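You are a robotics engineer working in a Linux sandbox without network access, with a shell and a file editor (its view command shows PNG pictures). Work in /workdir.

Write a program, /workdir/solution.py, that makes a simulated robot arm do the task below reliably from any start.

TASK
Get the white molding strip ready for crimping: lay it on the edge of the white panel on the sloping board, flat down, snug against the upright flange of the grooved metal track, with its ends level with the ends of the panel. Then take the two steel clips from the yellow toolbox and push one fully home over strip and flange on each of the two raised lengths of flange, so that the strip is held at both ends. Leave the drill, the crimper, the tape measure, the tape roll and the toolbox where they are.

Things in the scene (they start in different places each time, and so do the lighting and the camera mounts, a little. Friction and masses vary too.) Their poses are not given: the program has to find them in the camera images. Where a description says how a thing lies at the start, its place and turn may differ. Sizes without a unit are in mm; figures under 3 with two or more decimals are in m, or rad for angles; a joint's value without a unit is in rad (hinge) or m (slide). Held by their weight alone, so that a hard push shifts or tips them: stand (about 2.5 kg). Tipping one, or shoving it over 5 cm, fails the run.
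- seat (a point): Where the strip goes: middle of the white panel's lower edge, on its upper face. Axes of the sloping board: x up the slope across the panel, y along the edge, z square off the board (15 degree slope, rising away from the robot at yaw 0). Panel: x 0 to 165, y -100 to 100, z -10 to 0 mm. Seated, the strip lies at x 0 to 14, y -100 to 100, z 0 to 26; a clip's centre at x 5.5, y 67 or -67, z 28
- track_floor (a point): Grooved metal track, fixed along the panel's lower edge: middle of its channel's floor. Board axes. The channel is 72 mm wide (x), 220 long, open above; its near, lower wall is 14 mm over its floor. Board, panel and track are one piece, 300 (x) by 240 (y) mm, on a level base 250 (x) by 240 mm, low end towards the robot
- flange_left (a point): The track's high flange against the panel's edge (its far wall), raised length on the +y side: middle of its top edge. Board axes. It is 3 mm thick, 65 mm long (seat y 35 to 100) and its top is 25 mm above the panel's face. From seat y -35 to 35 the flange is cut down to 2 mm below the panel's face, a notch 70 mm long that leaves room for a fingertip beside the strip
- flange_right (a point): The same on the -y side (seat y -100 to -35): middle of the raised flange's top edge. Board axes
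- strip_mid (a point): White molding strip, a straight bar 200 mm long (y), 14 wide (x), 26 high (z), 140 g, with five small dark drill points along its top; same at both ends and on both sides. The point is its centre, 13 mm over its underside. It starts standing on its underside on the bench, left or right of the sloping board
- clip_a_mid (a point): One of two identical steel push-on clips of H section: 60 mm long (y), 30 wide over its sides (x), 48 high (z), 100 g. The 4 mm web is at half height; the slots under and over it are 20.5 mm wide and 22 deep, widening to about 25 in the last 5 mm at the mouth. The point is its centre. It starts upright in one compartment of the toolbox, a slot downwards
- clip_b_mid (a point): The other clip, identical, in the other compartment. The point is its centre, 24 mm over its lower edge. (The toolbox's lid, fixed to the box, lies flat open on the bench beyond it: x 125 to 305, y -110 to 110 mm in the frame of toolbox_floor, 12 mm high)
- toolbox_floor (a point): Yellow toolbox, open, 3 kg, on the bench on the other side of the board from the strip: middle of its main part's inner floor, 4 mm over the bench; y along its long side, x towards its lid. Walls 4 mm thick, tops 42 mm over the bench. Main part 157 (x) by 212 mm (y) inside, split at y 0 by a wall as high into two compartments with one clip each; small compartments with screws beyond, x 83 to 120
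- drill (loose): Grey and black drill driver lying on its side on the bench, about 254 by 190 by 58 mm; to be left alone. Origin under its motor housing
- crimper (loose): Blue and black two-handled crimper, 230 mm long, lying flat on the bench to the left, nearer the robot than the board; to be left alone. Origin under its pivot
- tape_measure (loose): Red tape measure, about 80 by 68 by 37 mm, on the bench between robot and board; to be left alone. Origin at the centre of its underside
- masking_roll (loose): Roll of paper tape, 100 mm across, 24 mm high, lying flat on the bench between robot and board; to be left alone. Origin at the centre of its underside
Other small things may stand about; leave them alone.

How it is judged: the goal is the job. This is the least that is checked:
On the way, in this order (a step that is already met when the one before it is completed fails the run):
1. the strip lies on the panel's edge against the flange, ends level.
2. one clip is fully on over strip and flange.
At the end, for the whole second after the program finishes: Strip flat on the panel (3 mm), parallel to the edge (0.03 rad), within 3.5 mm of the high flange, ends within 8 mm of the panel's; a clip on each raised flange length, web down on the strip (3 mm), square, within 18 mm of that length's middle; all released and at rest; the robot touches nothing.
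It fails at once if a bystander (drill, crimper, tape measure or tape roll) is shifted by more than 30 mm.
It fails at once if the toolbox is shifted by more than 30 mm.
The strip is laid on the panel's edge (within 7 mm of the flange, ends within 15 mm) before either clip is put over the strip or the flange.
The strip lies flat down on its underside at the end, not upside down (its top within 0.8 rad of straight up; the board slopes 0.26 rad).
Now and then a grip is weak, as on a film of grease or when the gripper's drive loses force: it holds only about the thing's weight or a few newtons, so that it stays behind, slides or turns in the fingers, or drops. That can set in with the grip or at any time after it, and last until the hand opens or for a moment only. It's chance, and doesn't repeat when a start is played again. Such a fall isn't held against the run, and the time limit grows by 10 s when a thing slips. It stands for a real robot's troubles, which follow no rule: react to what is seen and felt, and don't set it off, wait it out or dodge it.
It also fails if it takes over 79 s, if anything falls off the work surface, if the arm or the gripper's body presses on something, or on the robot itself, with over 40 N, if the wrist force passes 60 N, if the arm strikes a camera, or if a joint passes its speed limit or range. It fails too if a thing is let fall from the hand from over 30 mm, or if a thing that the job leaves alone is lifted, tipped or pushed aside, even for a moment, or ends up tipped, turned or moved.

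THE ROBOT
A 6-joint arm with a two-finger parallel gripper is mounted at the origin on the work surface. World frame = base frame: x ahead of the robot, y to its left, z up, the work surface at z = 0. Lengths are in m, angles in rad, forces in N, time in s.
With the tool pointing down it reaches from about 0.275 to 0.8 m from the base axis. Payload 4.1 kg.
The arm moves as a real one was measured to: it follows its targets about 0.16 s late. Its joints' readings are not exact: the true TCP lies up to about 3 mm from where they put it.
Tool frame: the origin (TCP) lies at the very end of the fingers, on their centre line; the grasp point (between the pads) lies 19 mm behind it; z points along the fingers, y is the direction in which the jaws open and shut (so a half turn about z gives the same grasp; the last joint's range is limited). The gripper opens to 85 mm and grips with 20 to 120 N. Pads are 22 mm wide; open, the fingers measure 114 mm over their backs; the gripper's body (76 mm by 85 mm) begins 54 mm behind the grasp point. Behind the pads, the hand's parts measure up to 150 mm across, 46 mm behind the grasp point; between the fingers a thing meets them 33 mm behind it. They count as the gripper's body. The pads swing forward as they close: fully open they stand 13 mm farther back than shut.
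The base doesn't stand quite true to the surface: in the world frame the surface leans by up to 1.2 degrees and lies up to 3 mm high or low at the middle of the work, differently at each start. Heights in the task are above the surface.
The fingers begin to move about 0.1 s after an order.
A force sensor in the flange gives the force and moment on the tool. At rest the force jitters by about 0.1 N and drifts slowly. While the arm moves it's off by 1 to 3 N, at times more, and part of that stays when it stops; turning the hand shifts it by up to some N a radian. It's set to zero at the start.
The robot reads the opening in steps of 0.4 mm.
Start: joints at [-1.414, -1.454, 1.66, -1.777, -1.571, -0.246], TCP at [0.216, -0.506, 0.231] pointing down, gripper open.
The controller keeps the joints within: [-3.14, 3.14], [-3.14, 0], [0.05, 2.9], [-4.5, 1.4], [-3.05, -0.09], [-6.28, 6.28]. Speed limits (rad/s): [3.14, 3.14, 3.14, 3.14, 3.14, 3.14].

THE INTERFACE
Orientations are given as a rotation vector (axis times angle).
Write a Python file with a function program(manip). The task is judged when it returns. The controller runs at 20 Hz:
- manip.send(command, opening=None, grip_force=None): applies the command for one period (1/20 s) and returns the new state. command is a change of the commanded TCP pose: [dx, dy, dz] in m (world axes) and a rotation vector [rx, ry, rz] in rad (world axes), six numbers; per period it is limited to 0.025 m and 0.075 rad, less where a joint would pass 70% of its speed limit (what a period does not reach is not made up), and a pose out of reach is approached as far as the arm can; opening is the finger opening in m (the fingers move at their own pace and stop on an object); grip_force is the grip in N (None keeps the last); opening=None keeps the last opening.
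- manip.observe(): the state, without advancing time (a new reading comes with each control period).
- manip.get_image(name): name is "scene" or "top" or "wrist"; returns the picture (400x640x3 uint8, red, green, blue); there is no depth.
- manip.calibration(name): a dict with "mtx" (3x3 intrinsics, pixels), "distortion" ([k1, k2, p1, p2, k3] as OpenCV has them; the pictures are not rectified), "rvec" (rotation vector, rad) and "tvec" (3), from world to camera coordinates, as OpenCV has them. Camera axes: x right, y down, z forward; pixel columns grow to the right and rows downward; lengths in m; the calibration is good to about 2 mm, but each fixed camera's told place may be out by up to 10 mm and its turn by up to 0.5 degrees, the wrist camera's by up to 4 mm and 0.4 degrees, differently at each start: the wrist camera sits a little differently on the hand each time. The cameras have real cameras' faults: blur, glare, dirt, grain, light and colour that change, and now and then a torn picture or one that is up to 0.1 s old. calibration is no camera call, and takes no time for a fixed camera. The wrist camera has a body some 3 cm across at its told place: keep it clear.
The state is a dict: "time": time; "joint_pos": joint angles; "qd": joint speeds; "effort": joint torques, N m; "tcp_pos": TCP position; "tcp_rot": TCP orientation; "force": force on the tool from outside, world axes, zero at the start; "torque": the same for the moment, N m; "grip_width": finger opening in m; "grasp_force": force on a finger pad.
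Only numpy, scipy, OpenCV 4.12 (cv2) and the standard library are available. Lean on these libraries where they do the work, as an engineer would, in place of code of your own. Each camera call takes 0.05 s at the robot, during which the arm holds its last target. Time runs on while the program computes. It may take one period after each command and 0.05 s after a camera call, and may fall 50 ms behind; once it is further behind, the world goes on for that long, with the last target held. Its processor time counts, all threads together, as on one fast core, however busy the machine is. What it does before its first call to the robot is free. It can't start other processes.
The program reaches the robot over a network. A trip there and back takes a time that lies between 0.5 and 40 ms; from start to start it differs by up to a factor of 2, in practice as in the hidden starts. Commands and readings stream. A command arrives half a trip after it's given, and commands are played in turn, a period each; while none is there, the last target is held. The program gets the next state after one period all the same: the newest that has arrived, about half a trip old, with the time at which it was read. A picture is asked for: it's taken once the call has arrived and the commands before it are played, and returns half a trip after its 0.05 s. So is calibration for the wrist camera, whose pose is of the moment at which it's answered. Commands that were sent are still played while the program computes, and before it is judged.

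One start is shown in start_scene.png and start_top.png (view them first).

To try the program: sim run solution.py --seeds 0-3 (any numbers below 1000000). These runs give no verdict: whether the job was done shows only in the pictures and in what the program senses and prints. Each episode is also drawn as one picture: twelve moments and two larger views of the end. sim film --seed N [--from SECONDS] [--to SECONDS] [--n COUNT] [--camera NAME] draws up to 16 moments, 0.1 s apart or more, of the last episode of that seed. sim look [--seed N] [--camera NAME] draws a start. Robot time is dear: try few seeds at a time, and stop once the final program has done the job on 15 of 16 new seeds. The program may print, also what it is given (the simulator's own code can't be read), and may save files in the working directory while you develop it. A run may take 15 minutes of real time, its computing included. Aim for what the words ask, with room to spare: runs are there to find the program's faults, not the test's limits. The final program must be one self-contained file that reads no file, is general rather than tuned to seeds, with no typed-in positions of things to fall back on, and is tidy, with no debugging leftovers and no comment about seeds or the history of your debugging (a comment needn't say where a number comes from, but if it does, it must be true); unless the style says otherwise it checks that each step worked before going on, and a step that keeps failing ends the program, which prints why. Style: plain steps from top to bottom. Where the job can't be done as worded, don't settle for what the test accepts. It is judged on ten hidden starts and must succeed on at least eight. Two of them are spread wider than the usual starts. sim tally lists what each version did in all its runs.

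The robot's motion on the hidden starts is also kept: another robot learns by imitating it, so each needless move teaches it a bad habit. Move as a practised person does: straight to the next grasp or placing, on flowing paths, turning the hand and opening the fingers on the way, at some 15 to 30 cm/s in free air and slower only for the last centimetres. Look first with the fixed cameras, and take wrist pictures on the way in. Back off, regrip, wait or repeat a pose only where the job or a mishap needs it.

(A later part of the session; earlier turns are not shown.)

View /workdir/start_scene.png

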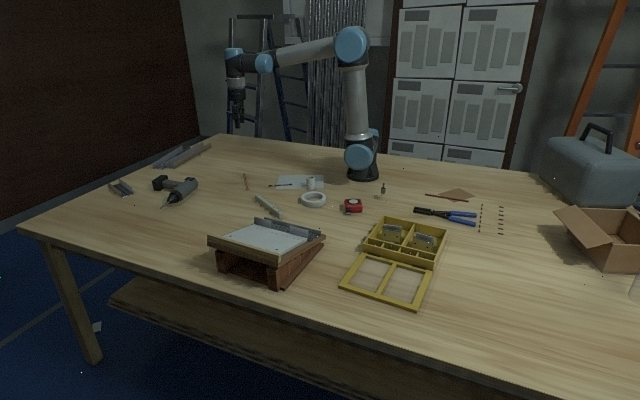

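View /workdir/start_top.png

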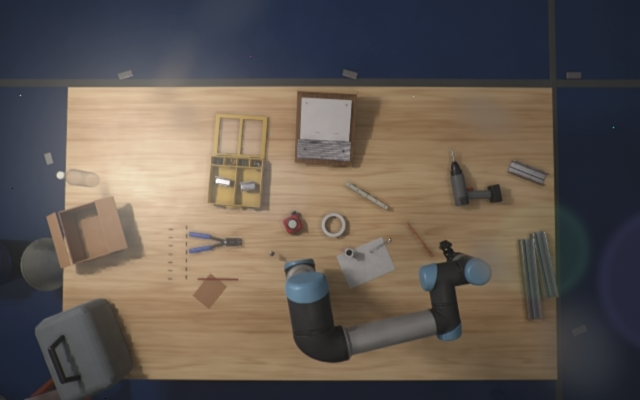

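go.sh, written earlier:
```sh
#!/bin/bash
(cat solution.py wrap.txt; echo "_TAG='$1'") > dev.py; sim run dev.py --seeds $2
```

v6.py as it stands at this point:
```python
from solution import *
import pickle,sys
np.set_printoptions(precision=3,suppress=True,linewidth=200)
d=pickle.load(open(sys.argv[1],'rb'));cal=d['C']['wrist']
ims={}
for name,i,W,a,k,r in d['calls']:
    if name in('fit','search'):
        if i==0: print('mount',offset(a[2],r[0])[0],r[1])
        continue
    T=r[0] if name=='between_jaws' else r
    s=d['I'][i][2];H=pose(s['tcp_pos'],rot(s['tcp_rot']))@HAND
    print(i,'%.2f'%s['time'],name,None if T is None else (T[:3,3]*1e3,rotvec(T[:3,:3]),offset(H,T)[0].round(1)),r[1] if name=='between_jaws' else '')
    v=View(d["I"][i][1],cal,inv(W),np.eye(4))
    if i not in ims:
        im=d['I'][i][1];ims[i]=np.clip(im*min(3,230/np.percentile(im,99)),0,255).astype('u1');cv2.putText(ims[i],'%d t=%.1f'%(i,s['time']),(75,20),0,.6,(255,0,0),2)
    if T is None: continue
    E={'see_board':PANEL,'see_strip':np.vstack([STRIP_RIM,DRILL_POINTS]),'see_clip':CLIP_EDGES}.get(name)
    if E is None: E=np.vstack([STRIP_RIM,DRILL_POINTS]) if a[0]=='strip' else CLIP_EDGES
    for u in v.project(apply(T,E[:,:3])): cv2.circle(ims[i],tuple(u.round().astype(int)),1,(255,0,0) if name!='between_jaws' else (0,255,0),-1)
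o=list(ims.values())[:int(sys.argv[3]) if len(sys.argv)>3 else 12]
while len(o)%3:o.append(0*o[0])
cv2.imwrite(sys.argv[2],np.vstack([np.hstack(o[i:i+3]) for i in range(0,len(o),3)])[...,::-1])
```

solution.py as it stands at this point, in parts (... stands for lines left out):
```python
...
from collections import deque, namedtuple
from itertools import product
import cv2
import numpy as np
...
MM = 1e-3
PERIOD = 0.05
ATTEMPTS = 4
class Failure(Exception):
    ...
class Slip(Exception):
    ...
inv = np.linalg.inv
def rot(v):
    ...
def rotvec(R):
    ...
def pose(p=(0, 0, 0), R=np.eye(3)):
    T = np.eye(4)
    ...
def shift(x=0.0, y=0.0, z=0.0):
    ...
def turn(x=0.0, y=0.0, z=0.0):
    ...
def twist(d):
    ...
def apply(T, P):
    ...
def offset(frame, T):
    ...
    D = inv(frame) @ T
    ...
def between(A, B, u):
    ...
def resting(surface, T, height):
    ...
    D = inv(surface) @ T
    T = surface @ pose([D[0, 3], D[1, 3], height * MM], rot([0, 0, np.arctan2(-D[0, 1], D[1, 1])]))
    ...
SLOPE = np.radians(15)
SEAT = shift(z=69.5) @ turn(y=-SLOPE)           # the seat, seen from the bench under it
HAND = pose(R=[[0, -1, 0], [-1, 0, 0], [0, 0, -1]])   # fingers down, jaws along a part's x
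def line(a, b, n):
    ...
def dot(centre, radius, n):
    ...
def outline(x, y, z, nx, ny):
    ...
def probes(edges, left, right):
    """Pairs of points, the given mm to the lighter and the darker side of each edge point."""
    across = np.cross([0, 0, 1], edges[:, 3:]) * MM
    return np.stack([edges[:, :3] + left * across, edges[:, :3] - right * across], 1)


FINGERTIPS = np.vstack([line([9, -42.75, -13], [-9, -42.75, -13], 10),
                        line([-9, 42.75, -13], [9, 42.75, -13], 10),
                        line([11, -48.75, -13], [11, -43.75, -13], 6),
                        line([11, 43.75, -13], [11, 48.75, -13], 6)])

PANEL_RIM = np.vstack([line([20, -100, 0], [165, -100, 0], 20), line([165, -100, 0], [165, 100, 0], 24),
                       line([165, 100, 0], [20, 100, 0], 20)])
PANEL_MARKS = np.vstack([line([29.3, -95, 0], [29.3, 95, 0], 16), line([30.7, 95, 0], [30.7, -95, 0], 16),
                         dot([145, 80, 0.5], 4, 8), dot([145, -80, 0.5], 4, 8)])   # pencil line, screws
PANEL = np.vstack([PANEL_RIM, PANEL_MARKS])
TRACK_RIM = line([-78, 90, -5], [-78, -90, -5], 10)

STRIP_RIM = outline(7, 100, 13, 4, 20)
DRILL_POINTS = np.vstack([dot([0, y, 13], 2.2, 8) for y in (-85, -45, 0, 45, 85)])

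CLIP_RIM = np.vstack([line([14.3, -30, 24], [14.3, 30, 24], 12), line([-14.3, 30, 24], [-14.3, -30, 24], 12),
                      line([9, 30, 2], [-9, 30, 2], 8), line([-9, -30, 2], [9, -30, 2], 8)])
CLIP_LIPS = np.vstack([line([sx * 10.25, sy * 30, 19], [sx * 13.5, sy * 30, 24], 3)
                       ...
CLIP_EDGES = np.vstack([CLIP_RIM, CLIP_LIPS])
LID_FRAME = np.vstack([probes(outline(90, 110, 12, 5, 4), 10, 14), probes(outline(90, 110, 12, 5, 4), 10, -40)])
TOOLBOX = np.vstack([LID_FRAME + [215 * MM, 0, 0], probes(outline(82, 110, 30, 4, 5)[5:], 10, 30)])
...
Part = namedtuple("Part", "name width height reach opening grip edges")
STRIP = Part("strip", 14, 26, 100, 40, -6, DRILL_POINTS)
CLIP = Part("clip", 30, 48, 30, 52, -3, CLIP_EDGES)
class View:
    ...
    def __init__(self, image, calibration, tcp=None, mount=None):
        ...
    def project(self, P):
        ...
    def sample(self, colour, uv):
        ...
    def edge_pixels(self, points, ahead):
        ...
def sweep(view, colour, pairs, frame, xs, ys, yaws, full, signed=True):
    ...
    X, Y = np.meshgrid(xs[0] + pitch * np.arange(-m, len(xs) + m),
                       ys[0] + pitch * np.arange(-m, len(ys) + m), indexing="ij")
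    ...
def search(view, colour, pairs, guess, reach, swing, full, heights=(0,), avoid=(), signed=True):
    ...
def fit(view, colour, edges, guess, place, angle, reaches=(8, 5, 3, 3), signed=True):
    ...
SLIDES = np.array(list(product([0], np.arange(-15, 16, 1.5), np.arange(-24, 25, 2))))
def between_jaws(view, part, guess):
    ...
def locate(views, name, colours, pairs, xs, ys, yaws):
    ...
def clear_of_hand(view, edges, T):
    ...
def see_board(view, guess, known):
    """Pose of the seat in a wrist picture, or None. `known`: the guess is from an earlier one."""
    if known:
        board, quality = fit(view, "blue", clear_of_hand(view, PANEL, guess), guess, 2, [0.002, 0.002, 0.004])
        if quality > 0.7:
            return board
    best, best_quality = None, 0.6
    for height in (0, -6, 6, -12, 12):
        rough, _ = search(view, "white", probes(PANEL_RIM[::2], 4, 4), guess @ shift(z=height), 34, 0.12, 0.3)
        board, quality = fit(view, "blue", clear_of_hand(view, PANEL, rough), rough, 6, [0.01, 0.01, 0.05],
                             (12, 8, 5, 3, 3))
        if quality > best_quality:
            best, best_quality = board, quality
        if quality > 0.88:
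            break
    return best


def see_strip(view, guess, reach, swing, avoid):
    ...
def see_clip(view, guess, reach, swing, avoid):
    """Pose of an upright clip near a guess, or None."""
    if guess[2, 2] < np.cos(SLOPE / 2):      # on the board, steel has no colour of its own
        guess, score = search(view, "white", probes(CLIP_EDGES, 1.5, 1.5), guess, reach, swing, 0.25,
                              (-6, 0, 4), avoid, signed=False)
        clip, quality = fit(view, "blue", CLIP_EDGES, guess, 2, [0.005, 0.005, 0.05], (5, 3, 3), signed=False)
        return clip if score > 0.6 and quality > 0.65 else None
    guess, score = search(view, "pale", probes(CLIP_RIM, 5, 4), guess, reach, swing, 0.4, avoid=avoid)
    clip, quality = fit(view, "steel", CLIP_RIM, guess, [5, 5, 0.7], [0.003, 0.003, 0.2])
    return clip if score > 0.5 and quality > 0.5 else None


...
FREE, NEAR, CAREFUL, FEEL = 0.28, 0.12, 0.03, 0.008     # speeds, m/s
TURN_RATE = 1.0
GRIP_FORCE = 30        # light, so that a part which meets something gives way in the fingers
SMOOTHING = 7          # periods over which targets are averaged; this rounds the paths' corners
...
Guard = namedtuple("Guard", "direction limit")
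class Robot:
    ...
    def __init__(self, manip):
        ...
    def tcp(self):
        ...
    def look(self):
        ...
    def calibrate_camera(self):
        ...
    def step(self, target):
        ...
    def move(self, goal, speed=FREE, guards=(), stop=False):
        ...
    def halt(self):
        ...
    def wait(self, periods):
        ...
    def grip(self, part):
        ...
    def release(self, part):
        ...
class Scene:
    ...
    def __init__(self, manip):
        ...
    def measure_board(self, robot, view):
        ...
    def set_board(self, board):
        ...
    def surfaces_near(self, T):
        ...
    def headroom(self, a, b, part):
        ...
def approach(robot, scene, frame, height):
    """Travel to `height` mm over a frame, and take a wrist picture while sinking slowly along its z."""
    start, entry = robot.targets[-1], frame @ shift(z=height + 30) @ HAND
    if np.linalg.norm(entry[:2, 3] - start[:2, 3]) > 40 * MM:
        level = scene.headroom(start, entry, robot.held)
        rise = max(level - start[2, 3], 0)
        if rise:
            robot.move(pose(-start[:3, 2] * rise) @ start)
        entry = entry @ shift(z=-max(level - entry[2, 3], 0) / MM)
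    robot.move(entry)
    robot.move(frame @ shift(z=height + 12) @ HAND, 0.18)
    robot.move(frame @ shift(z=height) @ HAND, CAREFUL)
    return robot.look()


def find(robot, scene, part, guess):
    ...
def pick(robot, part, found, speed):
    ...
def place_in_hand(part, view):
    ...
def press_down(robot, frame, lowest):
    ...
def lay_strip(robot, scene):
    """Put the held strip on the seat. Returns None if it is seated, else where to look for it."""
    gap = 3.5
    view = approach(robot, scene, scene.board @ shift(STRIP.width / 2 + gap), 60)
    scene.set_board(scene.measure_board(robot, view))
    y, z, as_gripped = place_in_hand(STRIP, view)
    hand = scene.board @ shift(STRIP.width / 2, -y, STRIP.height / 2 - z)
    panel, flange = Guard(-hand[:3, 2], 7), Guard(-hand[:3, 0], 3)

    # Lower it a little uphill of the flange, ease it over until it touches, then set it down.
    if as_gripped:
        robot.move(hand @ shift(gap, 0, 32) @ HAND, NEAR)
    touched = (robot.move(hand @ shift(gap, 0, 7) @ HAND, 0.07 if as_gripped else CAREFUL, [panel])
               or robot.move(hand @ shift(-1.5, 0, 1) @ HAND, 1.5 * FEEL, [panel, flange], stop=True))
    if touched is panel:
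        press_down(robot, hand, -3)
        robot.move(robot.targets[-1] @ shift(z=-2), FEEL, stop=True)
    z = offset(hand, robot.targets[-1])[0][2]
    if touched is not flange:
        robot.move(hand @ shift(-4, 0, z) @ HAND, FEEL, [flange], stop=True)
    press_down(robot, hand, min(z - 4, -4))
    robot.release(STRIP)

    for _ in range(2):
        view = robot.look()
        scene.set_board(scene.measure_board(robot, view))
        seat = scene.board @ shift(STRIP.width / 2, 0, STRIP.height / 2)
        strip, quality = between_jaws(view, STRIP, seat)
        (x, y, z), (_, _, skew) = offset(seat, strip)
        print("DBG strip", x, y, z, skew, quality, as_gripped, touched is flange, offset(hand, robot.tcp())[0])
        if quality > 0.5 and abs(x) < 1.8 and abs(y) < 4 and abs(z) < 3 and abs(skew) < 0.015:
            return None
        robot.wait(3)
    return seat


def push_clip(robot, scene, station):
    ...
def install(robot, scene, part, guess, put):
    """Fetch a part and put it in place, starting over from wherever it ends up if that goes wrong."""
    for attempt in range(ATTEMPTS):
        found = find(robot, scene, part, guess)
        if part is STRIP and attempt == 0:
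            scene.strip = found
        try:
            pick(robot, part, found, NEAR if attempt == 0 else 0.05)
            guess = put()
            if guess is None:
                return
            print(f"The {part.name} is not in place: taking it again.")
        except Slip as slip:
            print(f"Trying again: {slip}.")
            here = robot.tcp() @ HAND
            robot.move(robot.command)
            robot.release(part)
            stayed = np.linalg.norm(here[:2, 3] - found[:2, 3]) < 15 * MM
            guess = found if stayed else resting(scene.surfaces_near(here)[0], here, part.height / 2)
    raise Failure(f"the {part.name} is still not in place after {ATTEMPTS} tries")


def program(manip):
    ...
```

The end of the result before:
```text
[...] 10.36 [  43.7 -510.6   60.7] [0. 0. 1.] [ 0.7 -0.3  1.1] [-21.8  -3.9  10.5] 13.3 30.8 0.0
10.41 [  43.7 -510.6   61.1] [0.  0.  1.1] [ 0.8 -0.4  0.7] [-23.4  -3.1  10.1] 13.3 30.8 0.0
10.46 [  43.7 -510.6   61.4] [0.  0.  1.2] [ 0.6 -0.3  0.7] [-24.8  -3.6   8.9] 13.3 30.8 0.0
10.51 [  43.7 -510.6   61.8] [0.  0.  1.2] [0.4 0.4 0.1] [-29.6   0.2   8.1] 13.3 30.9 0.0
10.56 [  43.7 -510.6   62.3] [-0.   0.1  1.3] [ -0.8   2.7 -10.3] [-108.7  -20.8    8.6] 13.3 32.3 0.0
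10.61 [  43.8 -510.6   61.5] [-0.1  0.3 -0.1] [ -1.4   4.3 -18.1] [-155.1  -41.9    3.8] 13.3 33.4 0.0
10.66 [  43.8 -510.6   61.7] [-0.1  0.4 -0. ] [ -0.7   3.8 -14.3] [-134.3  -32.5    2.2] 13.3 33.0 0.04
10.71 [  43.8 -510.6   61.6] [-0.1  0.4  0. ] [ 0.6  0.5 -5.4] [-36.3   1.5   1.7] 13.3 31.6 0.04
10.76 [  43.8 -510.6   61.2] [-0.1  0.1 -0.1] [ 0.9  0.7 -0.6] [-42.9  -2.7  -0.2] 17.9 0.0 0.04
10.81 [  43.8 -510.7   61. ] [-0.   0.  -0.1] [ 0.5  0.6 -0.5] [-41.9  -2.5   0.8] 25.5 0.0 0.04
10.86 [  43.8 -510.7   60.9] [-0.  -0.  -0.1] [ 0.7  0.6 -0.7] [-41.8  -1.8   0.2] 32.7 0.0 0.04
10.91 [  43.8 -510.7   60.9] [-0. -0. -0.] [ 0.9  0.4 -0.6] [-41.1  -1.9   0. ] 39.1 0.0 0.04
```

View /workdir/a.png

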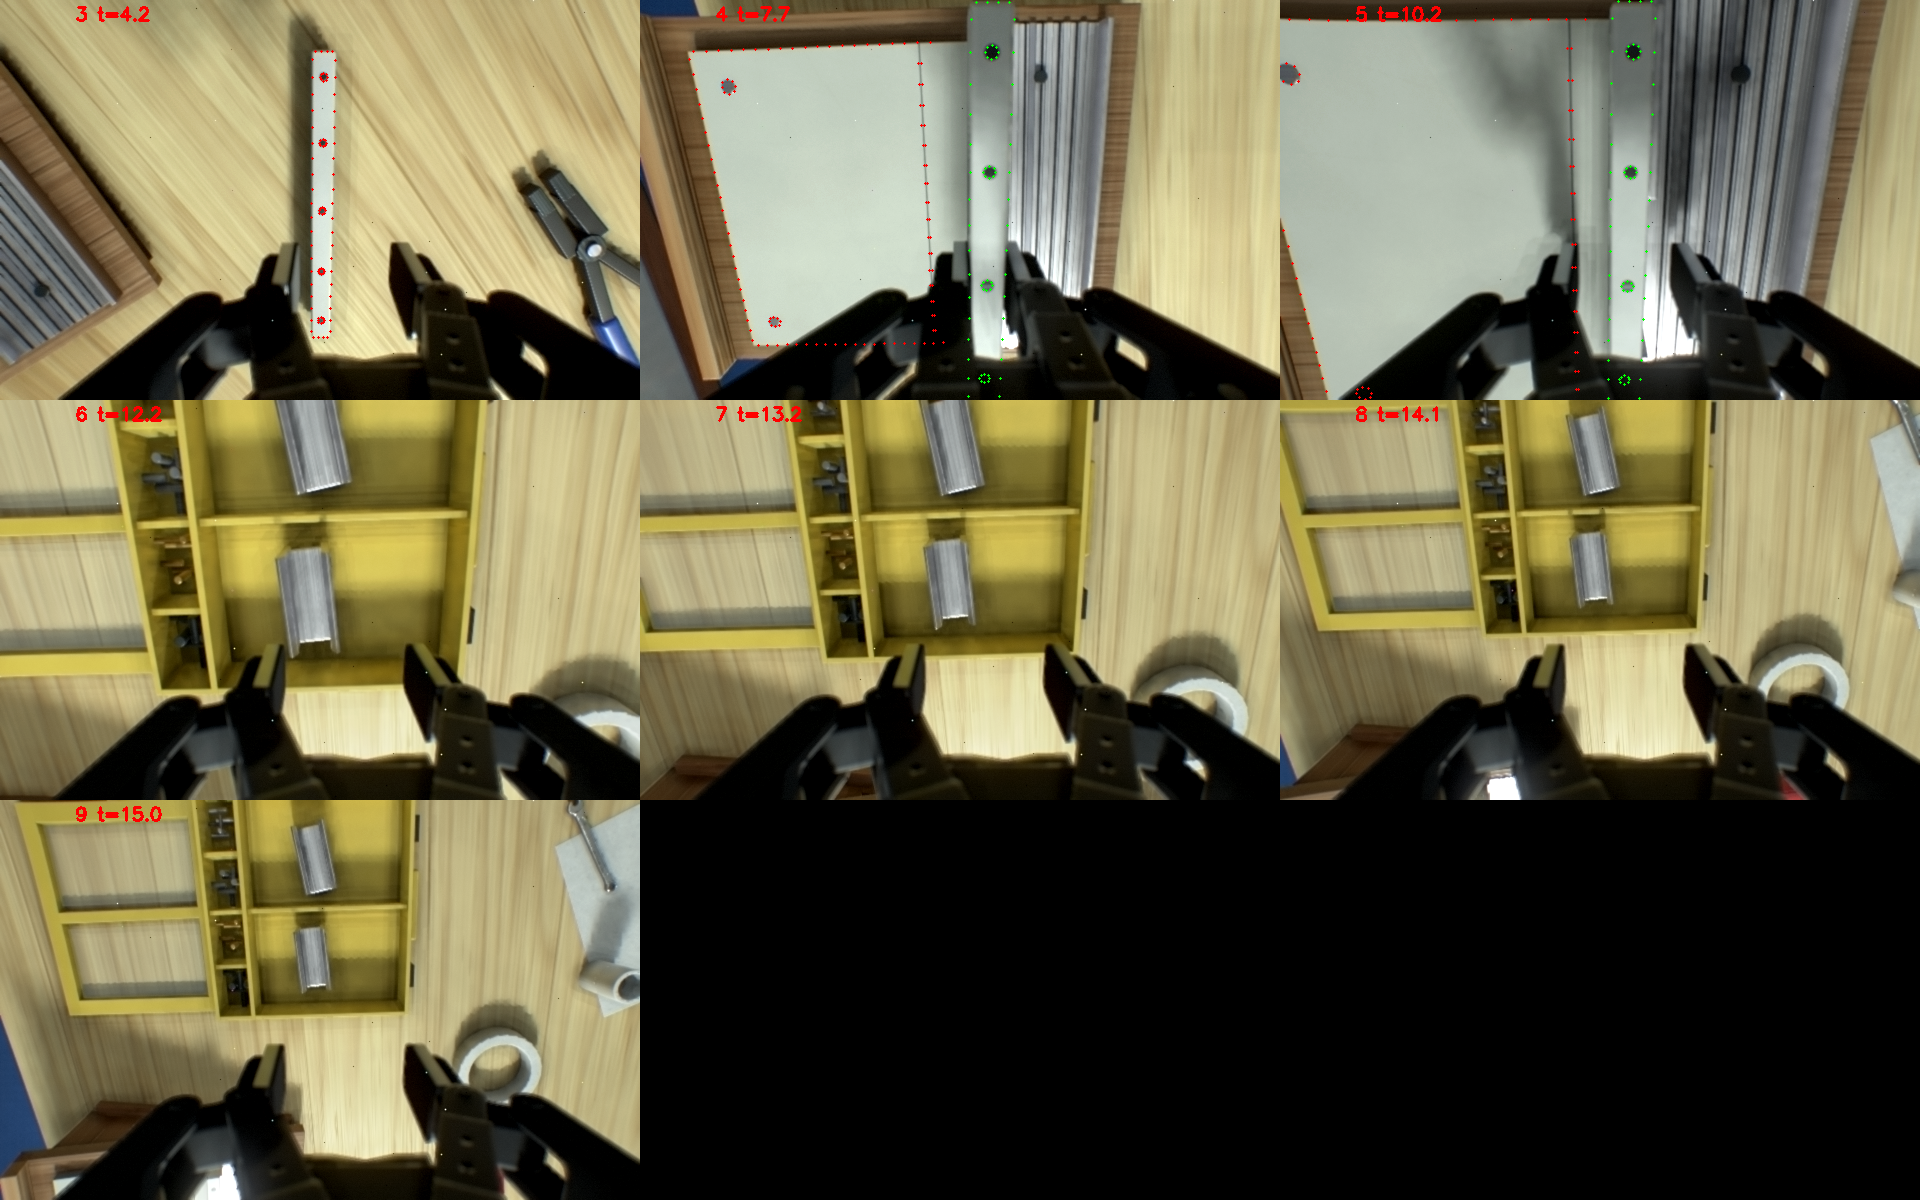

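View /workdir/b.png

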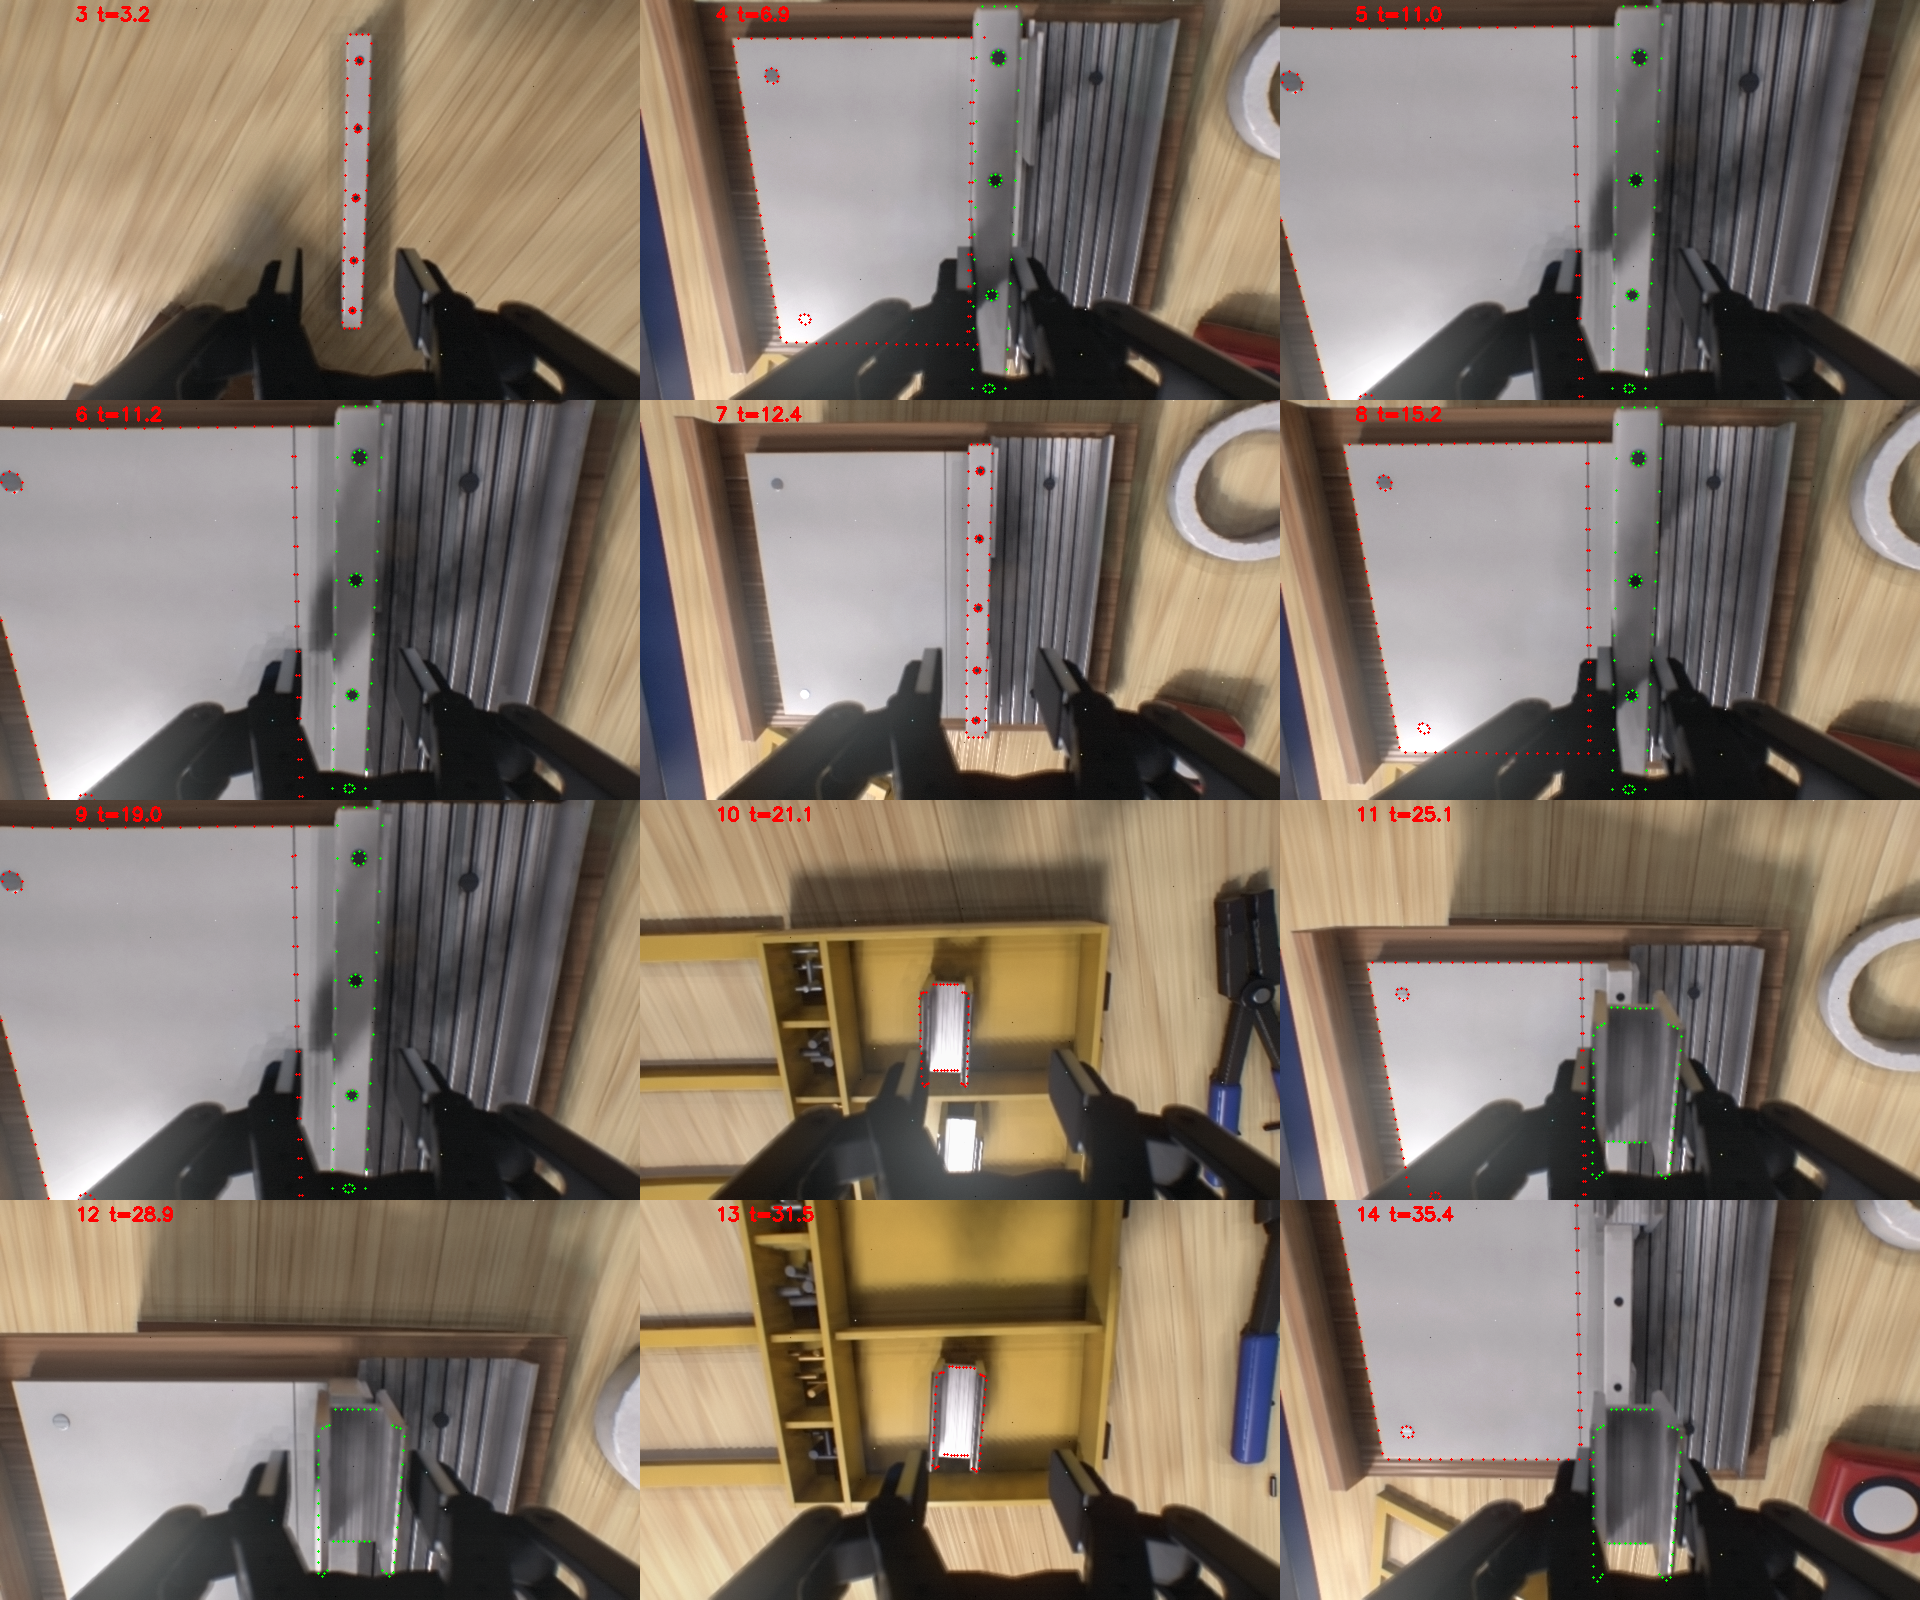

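```bash
cd /workdir; cat > t6.py <<'E'
from solution import *
import pickle,glob,time
np.set_printoptions(precision=3,suppress=True,linewidth=200)
S=lambda s:pose(s['tcp_pos'],rot(s['tcp_rot']))
o=[]
for f in sorted(glob.glob('data/r[bc]*.pkl')):
    d=pickle.load(open(f,'rb'));cal=d['C']['wrist']
    c0=d['calls'][0];mount=inv(c0[-1][0])@inv(c0[2])
    def V(i):
        t=d['I'][i][2]['time'];s=[l[0] for l in d['L'] if l[0]['time']<t][-1];return View(d['I'][i][1],cal,S(s),mount)
    print(f,[(c[1],round(float(c[-1][1]),2)) for c in d['calls'] if (c[0]=='search' and c[3][0]=='pale') or (c[0]=='fit' and c[3][0]=='steel')])
    cb=[c for c in d['calls'] if c[0]=='see_board' and c[-1] is not None]
    if not cb: continue
    i=cb[0][1];B=cb[0][-1];B,q=fit(V(i),'blue',clear_of_hand(V(i),PANEL,B),B,10,.01)
    j=i+1
    if j+1<len(d['I']) and d['I'][j+1][2]['time']-d['I'][j][2]['time']<.3:j+=1
    T,q2=between_jaws(V(j),STRIP,B@shift(7,0,13));dx,dy,dz=offset(B,T)[0]-[7,0,13]
    v=V(i);B2,q3=fit(v,'blue',clear_of_hand(v,PANEL,B),B@shift(z=dz),[5,5,.02],.03)
    out=[]
    for x,z,sg in((-78,7,1),(-100,-10,-1),(30,0,0)):
        xs=np.arange(x-10,x+10,.1);X,Y=np.meshgrid(xs,np.arange(-90,10,2.),indexing='ij')
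        p=v.sample('blue',v.project(apply(B2,np.dstack([X,Y,0*X+z])*MM))).mean(1);g=np.convolve(np.gradient(p),np.ones(7),'same')*sg if sg else -p
        out.append(xs[g.argmax()])
    print('   ',q,'strip',np.array([dx,dy,dz]),'pinned',*offset(B,B2),round(q3,2),np.array(out))
    X,Y=np.meshgrid(np.arange(-120,40,.4),np.arange(-130,60,.4),indexing='ij');o.append(cv2.remap(d['I'][i][1],v.project(apply(B2,np.dstack([X,Y,0*X])*MM)).astype('f4'),None,cv2.INTER_CUBIC))
cv2.imwrite('a.png',np.vstack([np.hstack(o[:4]),np.hstack(o[4:8])])[...,::-1])
E
python3 t6.py
```

View /workdir/a.png

```text
data/rb_1093.pkl [(10, 1.0), (10, 0.7), (13, 1.0), (13, 0.7)]
    0.9746835443037974 strip [-0.011 -1.119  1.033] pinned [0.012 0.162 1.033] [-0.002  0.006 -0.001] 1.0 [-77. -99.  20.]
data/rb_5187.pkl []
    0.9861111111111112 strip [1.011 1.321 1.096] pinned [-0.006  0.148  1.096] [-0.001  0.007 -0.001] 0.99 [ -78.5 -100.7   30. ]
data/rb_8813.pkl [(7, 0.99), (7, 0.65), (10, 1.0), (10, 0.68)]
    0.987012987012987 strip [-0.161  0.046  1.04 ] pinned [-0.037  0.184  1.04 ] [-0.002  0.006 -0.001] 0.99 [-77.5 -99.8  30. ]
data/rb_9964.pkl [(6, 0.94), (6, 0.75), (9, 1.0), (9, 0.7)]
    0.8888888888888888 strip [ 0.13   1.066 -0.385] pinned [-0.005 -0.062 -0.385] [ 0.001 -0.002  0.   ] 0.89 [ -77.9 -109.3   30. ]
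data/rc_1093.pkl [(6, 0.98), (6, 0.7), (9, 1.0), (9, 0.7)]
    0.9871794871794872 strip [-0.1   -0.027 -0.521] pinned [-0.007 -0.09  -0.521] [ 0.001 -0.003  0.001] 1.0 [-77.1 -99.3  20. ]
data/rc_4111.pkl [(6, 0.96), (6, 0.6), (9, 0.98), (9, 0.5), (9, 0.95), (9, 0.5), (10, 1.0), (10, 0.5), (10, 1.0), (10, 0.45), (11, 1.0), (11, 0.47), (11, 1.0), (11, 0.5), (12, 1.0), (12, 0.55)]
    0.9861111111111112 strip [ 0.347 -0.081  1.196] pinned [0.008 0.141 1.196] [-0.001  0.007 -0.001] 0.99 [ -77.9 -100.1   21.4]
data/rc_5187.pkl []
data/rc_7284.pkl [(10, 0.74), (10, 0.62), (13, 0.88), (13, 0.57)]
    0.9428571428571428 strip [ 0.169 -0.426  3.332] pinned [0.153 0.455 3.332] [-0.004  0.021 -0.003] 0.93 [ -77.9 -108.5   20. ]
data/rc_8813.pkl [(6, 0.97), (6, 0.5), (6, 0.96), (6, 0.38), (7, 1.0), (7, 0.45), (7, 1.0), (7, 0.42), (8, 1.0), (8, 0.5), (8, 1.0), (8, 0.5), (9, 1.0), (9, 0.5), (9, 1.0), (9, 0.5)]
    0.975 strip [ 0.065 -0.074  1.273] pinned [-0.054  0.209  1.273] [-0.002  0.007 -0.001] 0.99 [-77.1 -99.3  30. ]
data/rc_9964.pkl [(6, 0.92), (6, 0.7), (9, 1.0), (9, 0.7)]
    0.8888888888888888 strip [ 0.185  0.1   -0.114] pinned [-0.01  -0.036 -0.114] [ 0.    -0.001  0.   ] 0.89 [ -77.9 -109.4   30. ]
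```

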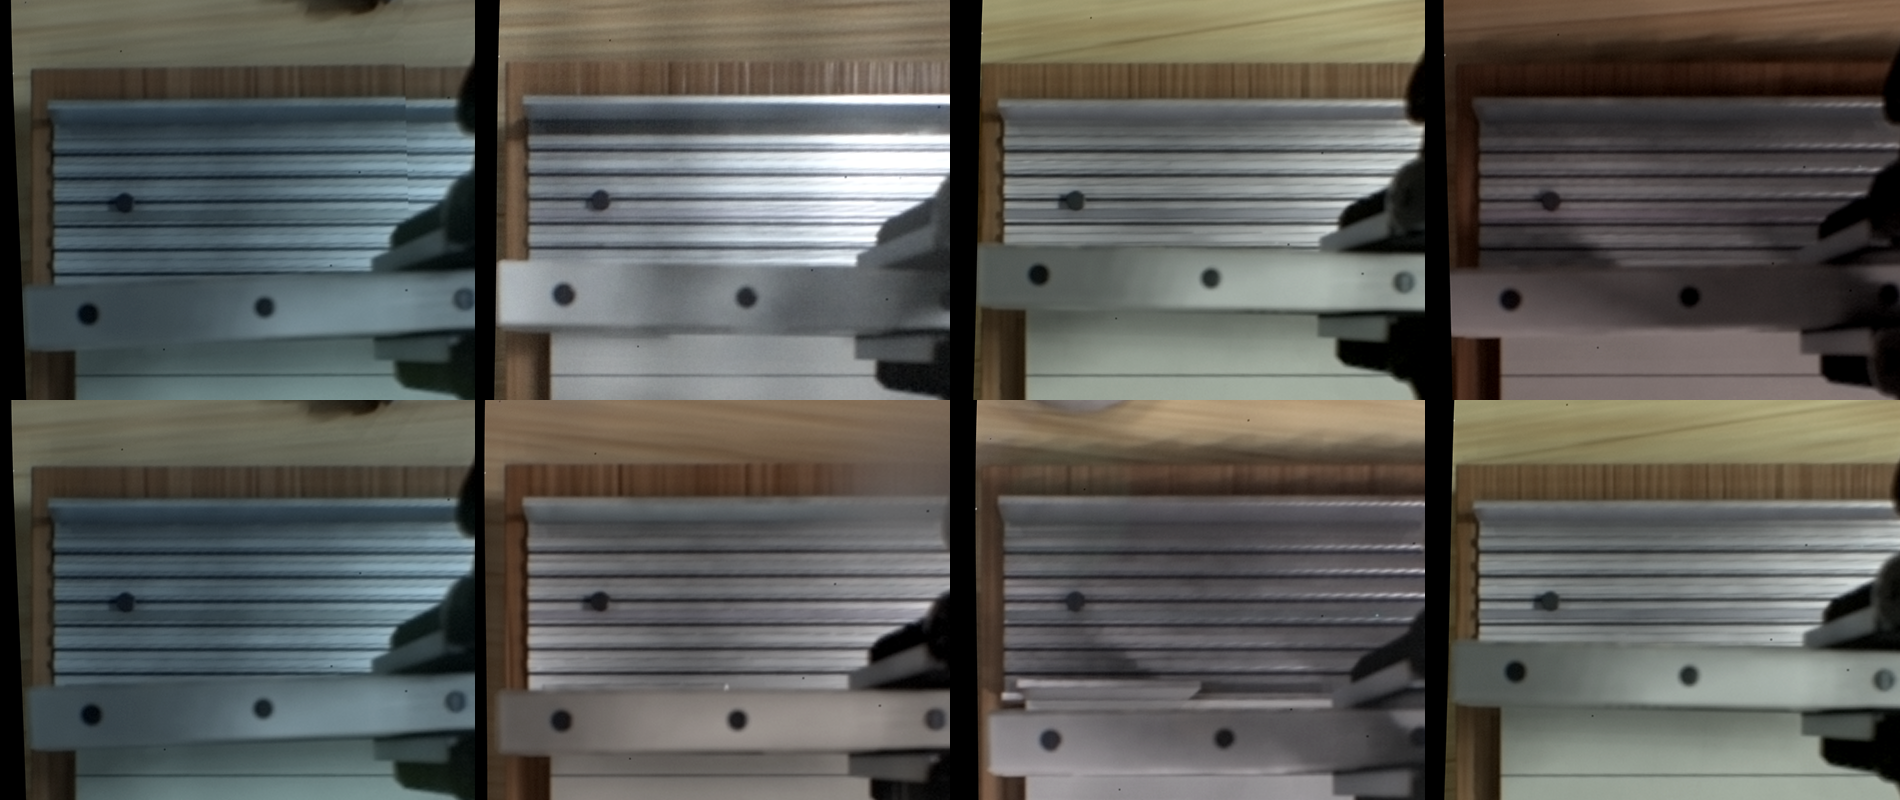

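```bash
cd /workdir; cat > ed.py <<'E'
s=open('solution.py').read()
def rep(a,b):
    global s
    assert s.count(a)==1,(s.count(a),a)
    s=s.replace(a,b)
def block(a,b,new):
    global s
    i=s.index(a);j=s.index(b,i);s=s[:i]+new+s[j:]
def save(): open('solution.py','w').write(s)
E
python3 - <<'E'
from ed import *
rep('''PANEL = np.vstack([PANEL_RIM, PANEL_MARKS])
TRACK_RIM = line([-78, 90, -5], [-78, -90, -5], 10)
''','''TRACK_RIM = line([-77.7, 100, 7], [-77.7, -100, 7], 20)
BOARD = np.vstack([PANEL_RIM, PANEL_MARKS, TRACK_RIM, line([-100, -110, -10], [-100, 110, -10], 10)])
''')
rep("clear_of_hand(view, PANEL, guess), guess, 2, [0.002, 0.002, 0.004])","clear_of_hand(view, BOARD, guess), guess, 2, [0.002, 0.002, 0.004])")
rep("clear_of_hand(view, PANEL, rough), rough, 6, [0.01, 0.01, 0.05]","clear_of_hand(view, BOARD, rough), rough, 6, [0.012, 0.012, 0.05]")
rep("return clip if score > 0.5 and quality > 0.5 else None","return clip if score > 0.55 and quality > 0.25 else None")
rep('''            robot.move(robot.command)
''','')
rep("if np.linalg.norm(entry[:2, 3] - start[:2, 3]) > 40 * MM:","if robot.held or np.linalg.norm(entry[:2, 3] - start[:2, 3]) > 40 * MM:")
rep('''abs(z) < 3 and abs(skew) < 0.015:
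''','''abs(z) < 5 and abs(skew) < 0.015:
            scene.set_board(scene.board @ shift(z=z))
''')
save()
E
sed -i "s/'see_board':PANEL/'see_board':BOARD/; s/s=d\['I'\]\[i\]\[2\];H=/s=[l[0] for l in d['L'] if l[0]['time']<d['I'][i][2]['time']][-1];H=/" v6.py
sed 's/PANEL,B/BOARD,B/g' t6.py > t7.py; python3 t7.py | grep strip;  ./go.sh d 8-13 | grep -v drawn
```

```text
    0.9801980198019802 strip [-0.024 -0.89   0.896] pinned [ 0.047 -0.101  0.894] [0.012 0.001 0.001] 0.87 [-77.6 -99.8  20. ]
    0.9680851063829787 strip [ 0.901  1.123 -0.882] pinned [-0.017  0.213 -0.88 ] [-0.005 -0.005 -0.002] 0.95 [ -78.2 -100.3   30.3]
    0.98989898989899 strip [-0.22  -0.112  0.424] pinned [0.161 0.002 0.422] [ 0.001  0.004 -0.   ] 0.99 [-77.6 -99.9  29.8]
    0.8349514563106796 strip [ 0.142  1.113 -0.279] pinned [-0.087  0.011 -0.278] [-0.001 -0.002 -0.   ] 0.83 [ -77.8 -109.2   30.1]
    1.0 strip [0.019 0.301 0.482] pinned [ 0.138 -0.045  0.479] [0.002 0.004 0.   ] 1.0 [-77.5 -99.7  20. ]
    0.9893617021276596 strip [ 0.238 -0.057 -0.277] pinned [-0.041  0.05  -0.276] [-0.002 -0.001 -0.   ] 0.99 [ -77.8 -100.1   21.5]
    0.8602150537634409 strip [-0.313 -1.106  0.381] pinned [ 0.201 -0.008  0.381] [ 0.001  0.004 -0.   ] 0.84 [ -77.7 -108.2   20. ]
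    0.9803921568627451 strip [ 0.02  -0.142  0.909] pinned [ 0.268 -0.036  0.906] [0.002 0.007 0.   ] 0.99 [-77.5 -99.6  29.6]
    0.8349514563106796 strip [ 0.191  0.117 -0.258] pinned [-0.086  0.007 -0.257] [-0.001 -0.002 -0.   ] 0.83 [ -77.8 -109.3   30.1]
seed 8: ran (28.67 s, 0.55 s of it while the program computed)
  peaks (forces smoothed over 0.04 s; joint_speed as a share of its limit): {'wrist_N': 14.94, 'joint_speed': 0.37}
  printed:
    9.6 DBG strip -0.105 -0.343 0.482 0.002 0.875 False True [ 0.62 -0.02  0.68]
    17.8 DBG clip -0.038 3.873 True True -1.185 | -0.332 -0.669 0.468 0.75
    26.5 DBG clip -0.552 4.794 True True -1.253 | -1.668 -0.524 1.019 0.865
    27.2 Done: the strip is seated and both clips are on.
    27.4 data/rd_4111.pkl
seed 9: ran (30.32 s, 0.55 s of it while the program computed)
  peaks (forces smoothed over 0.04 s; joint_speed as a share of its limit): {'wrist_N': 21.01, 'joint_speed': 0.29}
  printed:
    9.5 DBG strip 0.018 -0.925 0.537 0.0 0.75 True True [ 0.25 -0.09  0.18]
    18.4 DBG clip -0.786 5.624 True True -4.287 | -1.016 -1.49 0.269 0.75
    28.2 DBG clip -1.371 7.7 True False -7.6 | -0.833 -0.278 1.635 0.827
    28.9 Done: the strip is seated and both clips are on.
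    29.0 data/rd_7284.pkl
seed 10: ran (29.76 s, 0.44 s of it while the program computed)
  peaks (forces smoothed over 0.04 s; joint_speed as a share of its limit): {'wrist_N': 21.81, 'joint_speed': 0.26}
  printed:
    10.7 DBG strip -0.05 -0.239 0.391 -0.0 0.719 True True [-0.02 -0.04 -0.57]
    18.8 DBG clip -0.66 5.117 True True -1.954 | -0.72 0.464 -0.277 0.846
    27.5 DBG clip -0.726 5.739 True True -3.143 | -0.714 -0.196 -1.381 0.673
    28.3 Done: the strip is seated and both clips are on.
    28.4 data/rd_7830.pkl
seed 11: ran (28.42 s, 0.64 s of it while the program computed)
  peaks (forces smoothed over 0.04 s; joint_speed as a share of its limit): {'wrist_N': 17.88, 'joint_speed': 0.32}
  printed:
    9.4 DBG strip -0.178 -0.049 0.599 0.001 0.75 True True [-0.17 -0.01  0.59]
    17.6 DBG clip -0.504 3.733 True True -1.48 | -0.403 0.418 -1.831 0.788
    26.3 DBG clip -0.767 4.142 True True -1.276 | -1.509 -0.132 -0.003 0.788
    27.0 Done: the strip is seated and both clips are on.
    27.1 data/rd_6157.pkl
seed 12: ran (30.5 s, 0.39 s of it while the program computed)
  peaks (forces smoothed over 0.04 s; joint_speed as a share of its limit): {'wrist_N': 20.38, 'joint_speed': 0.32}
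  printed:
    10.9 DBG strip -0.039 0.162 0.309 0.001 0.75 True True [-0.27 -0.01  0.42]
    19.3 DBG clip -0.887 4.728 True True -1.408 | -0.924 -2.142 3.493 0.769
    28.3 DBG clip -0.864 4.874 True True -2.784 | -1.655 -0.11 -0.519 0.808
    29.0 Done: the strip is seated and both clips are on.
    29.2 data/rd_2633.pkl
seed 13: ran (31.09 s, 0.34 s of it while the program computed)
  peaks (forces smoothed over 0.04 s; joint_speed as a share of its limit): {'wrist_N': 12.93, 'joint_speed': 0.35}
  printed:
    11.1 DBG strip 0.002 -0.404 0.358 -0.0 0.75 True True [ 0.27 -0.03 -0.67]
    19.8 DBG clip 0.675 1.358 True True -0.119 | -0.444 0.893 -3.111 0.846
    28.9 DBG clip 0.238 1.438 True True -1.223 | -1.368 -0.919 -0.475 0.75
    29.6 Done: the strip is seated and both clips are on.
    29.8 data/rd_4835.pkl
6 run
```

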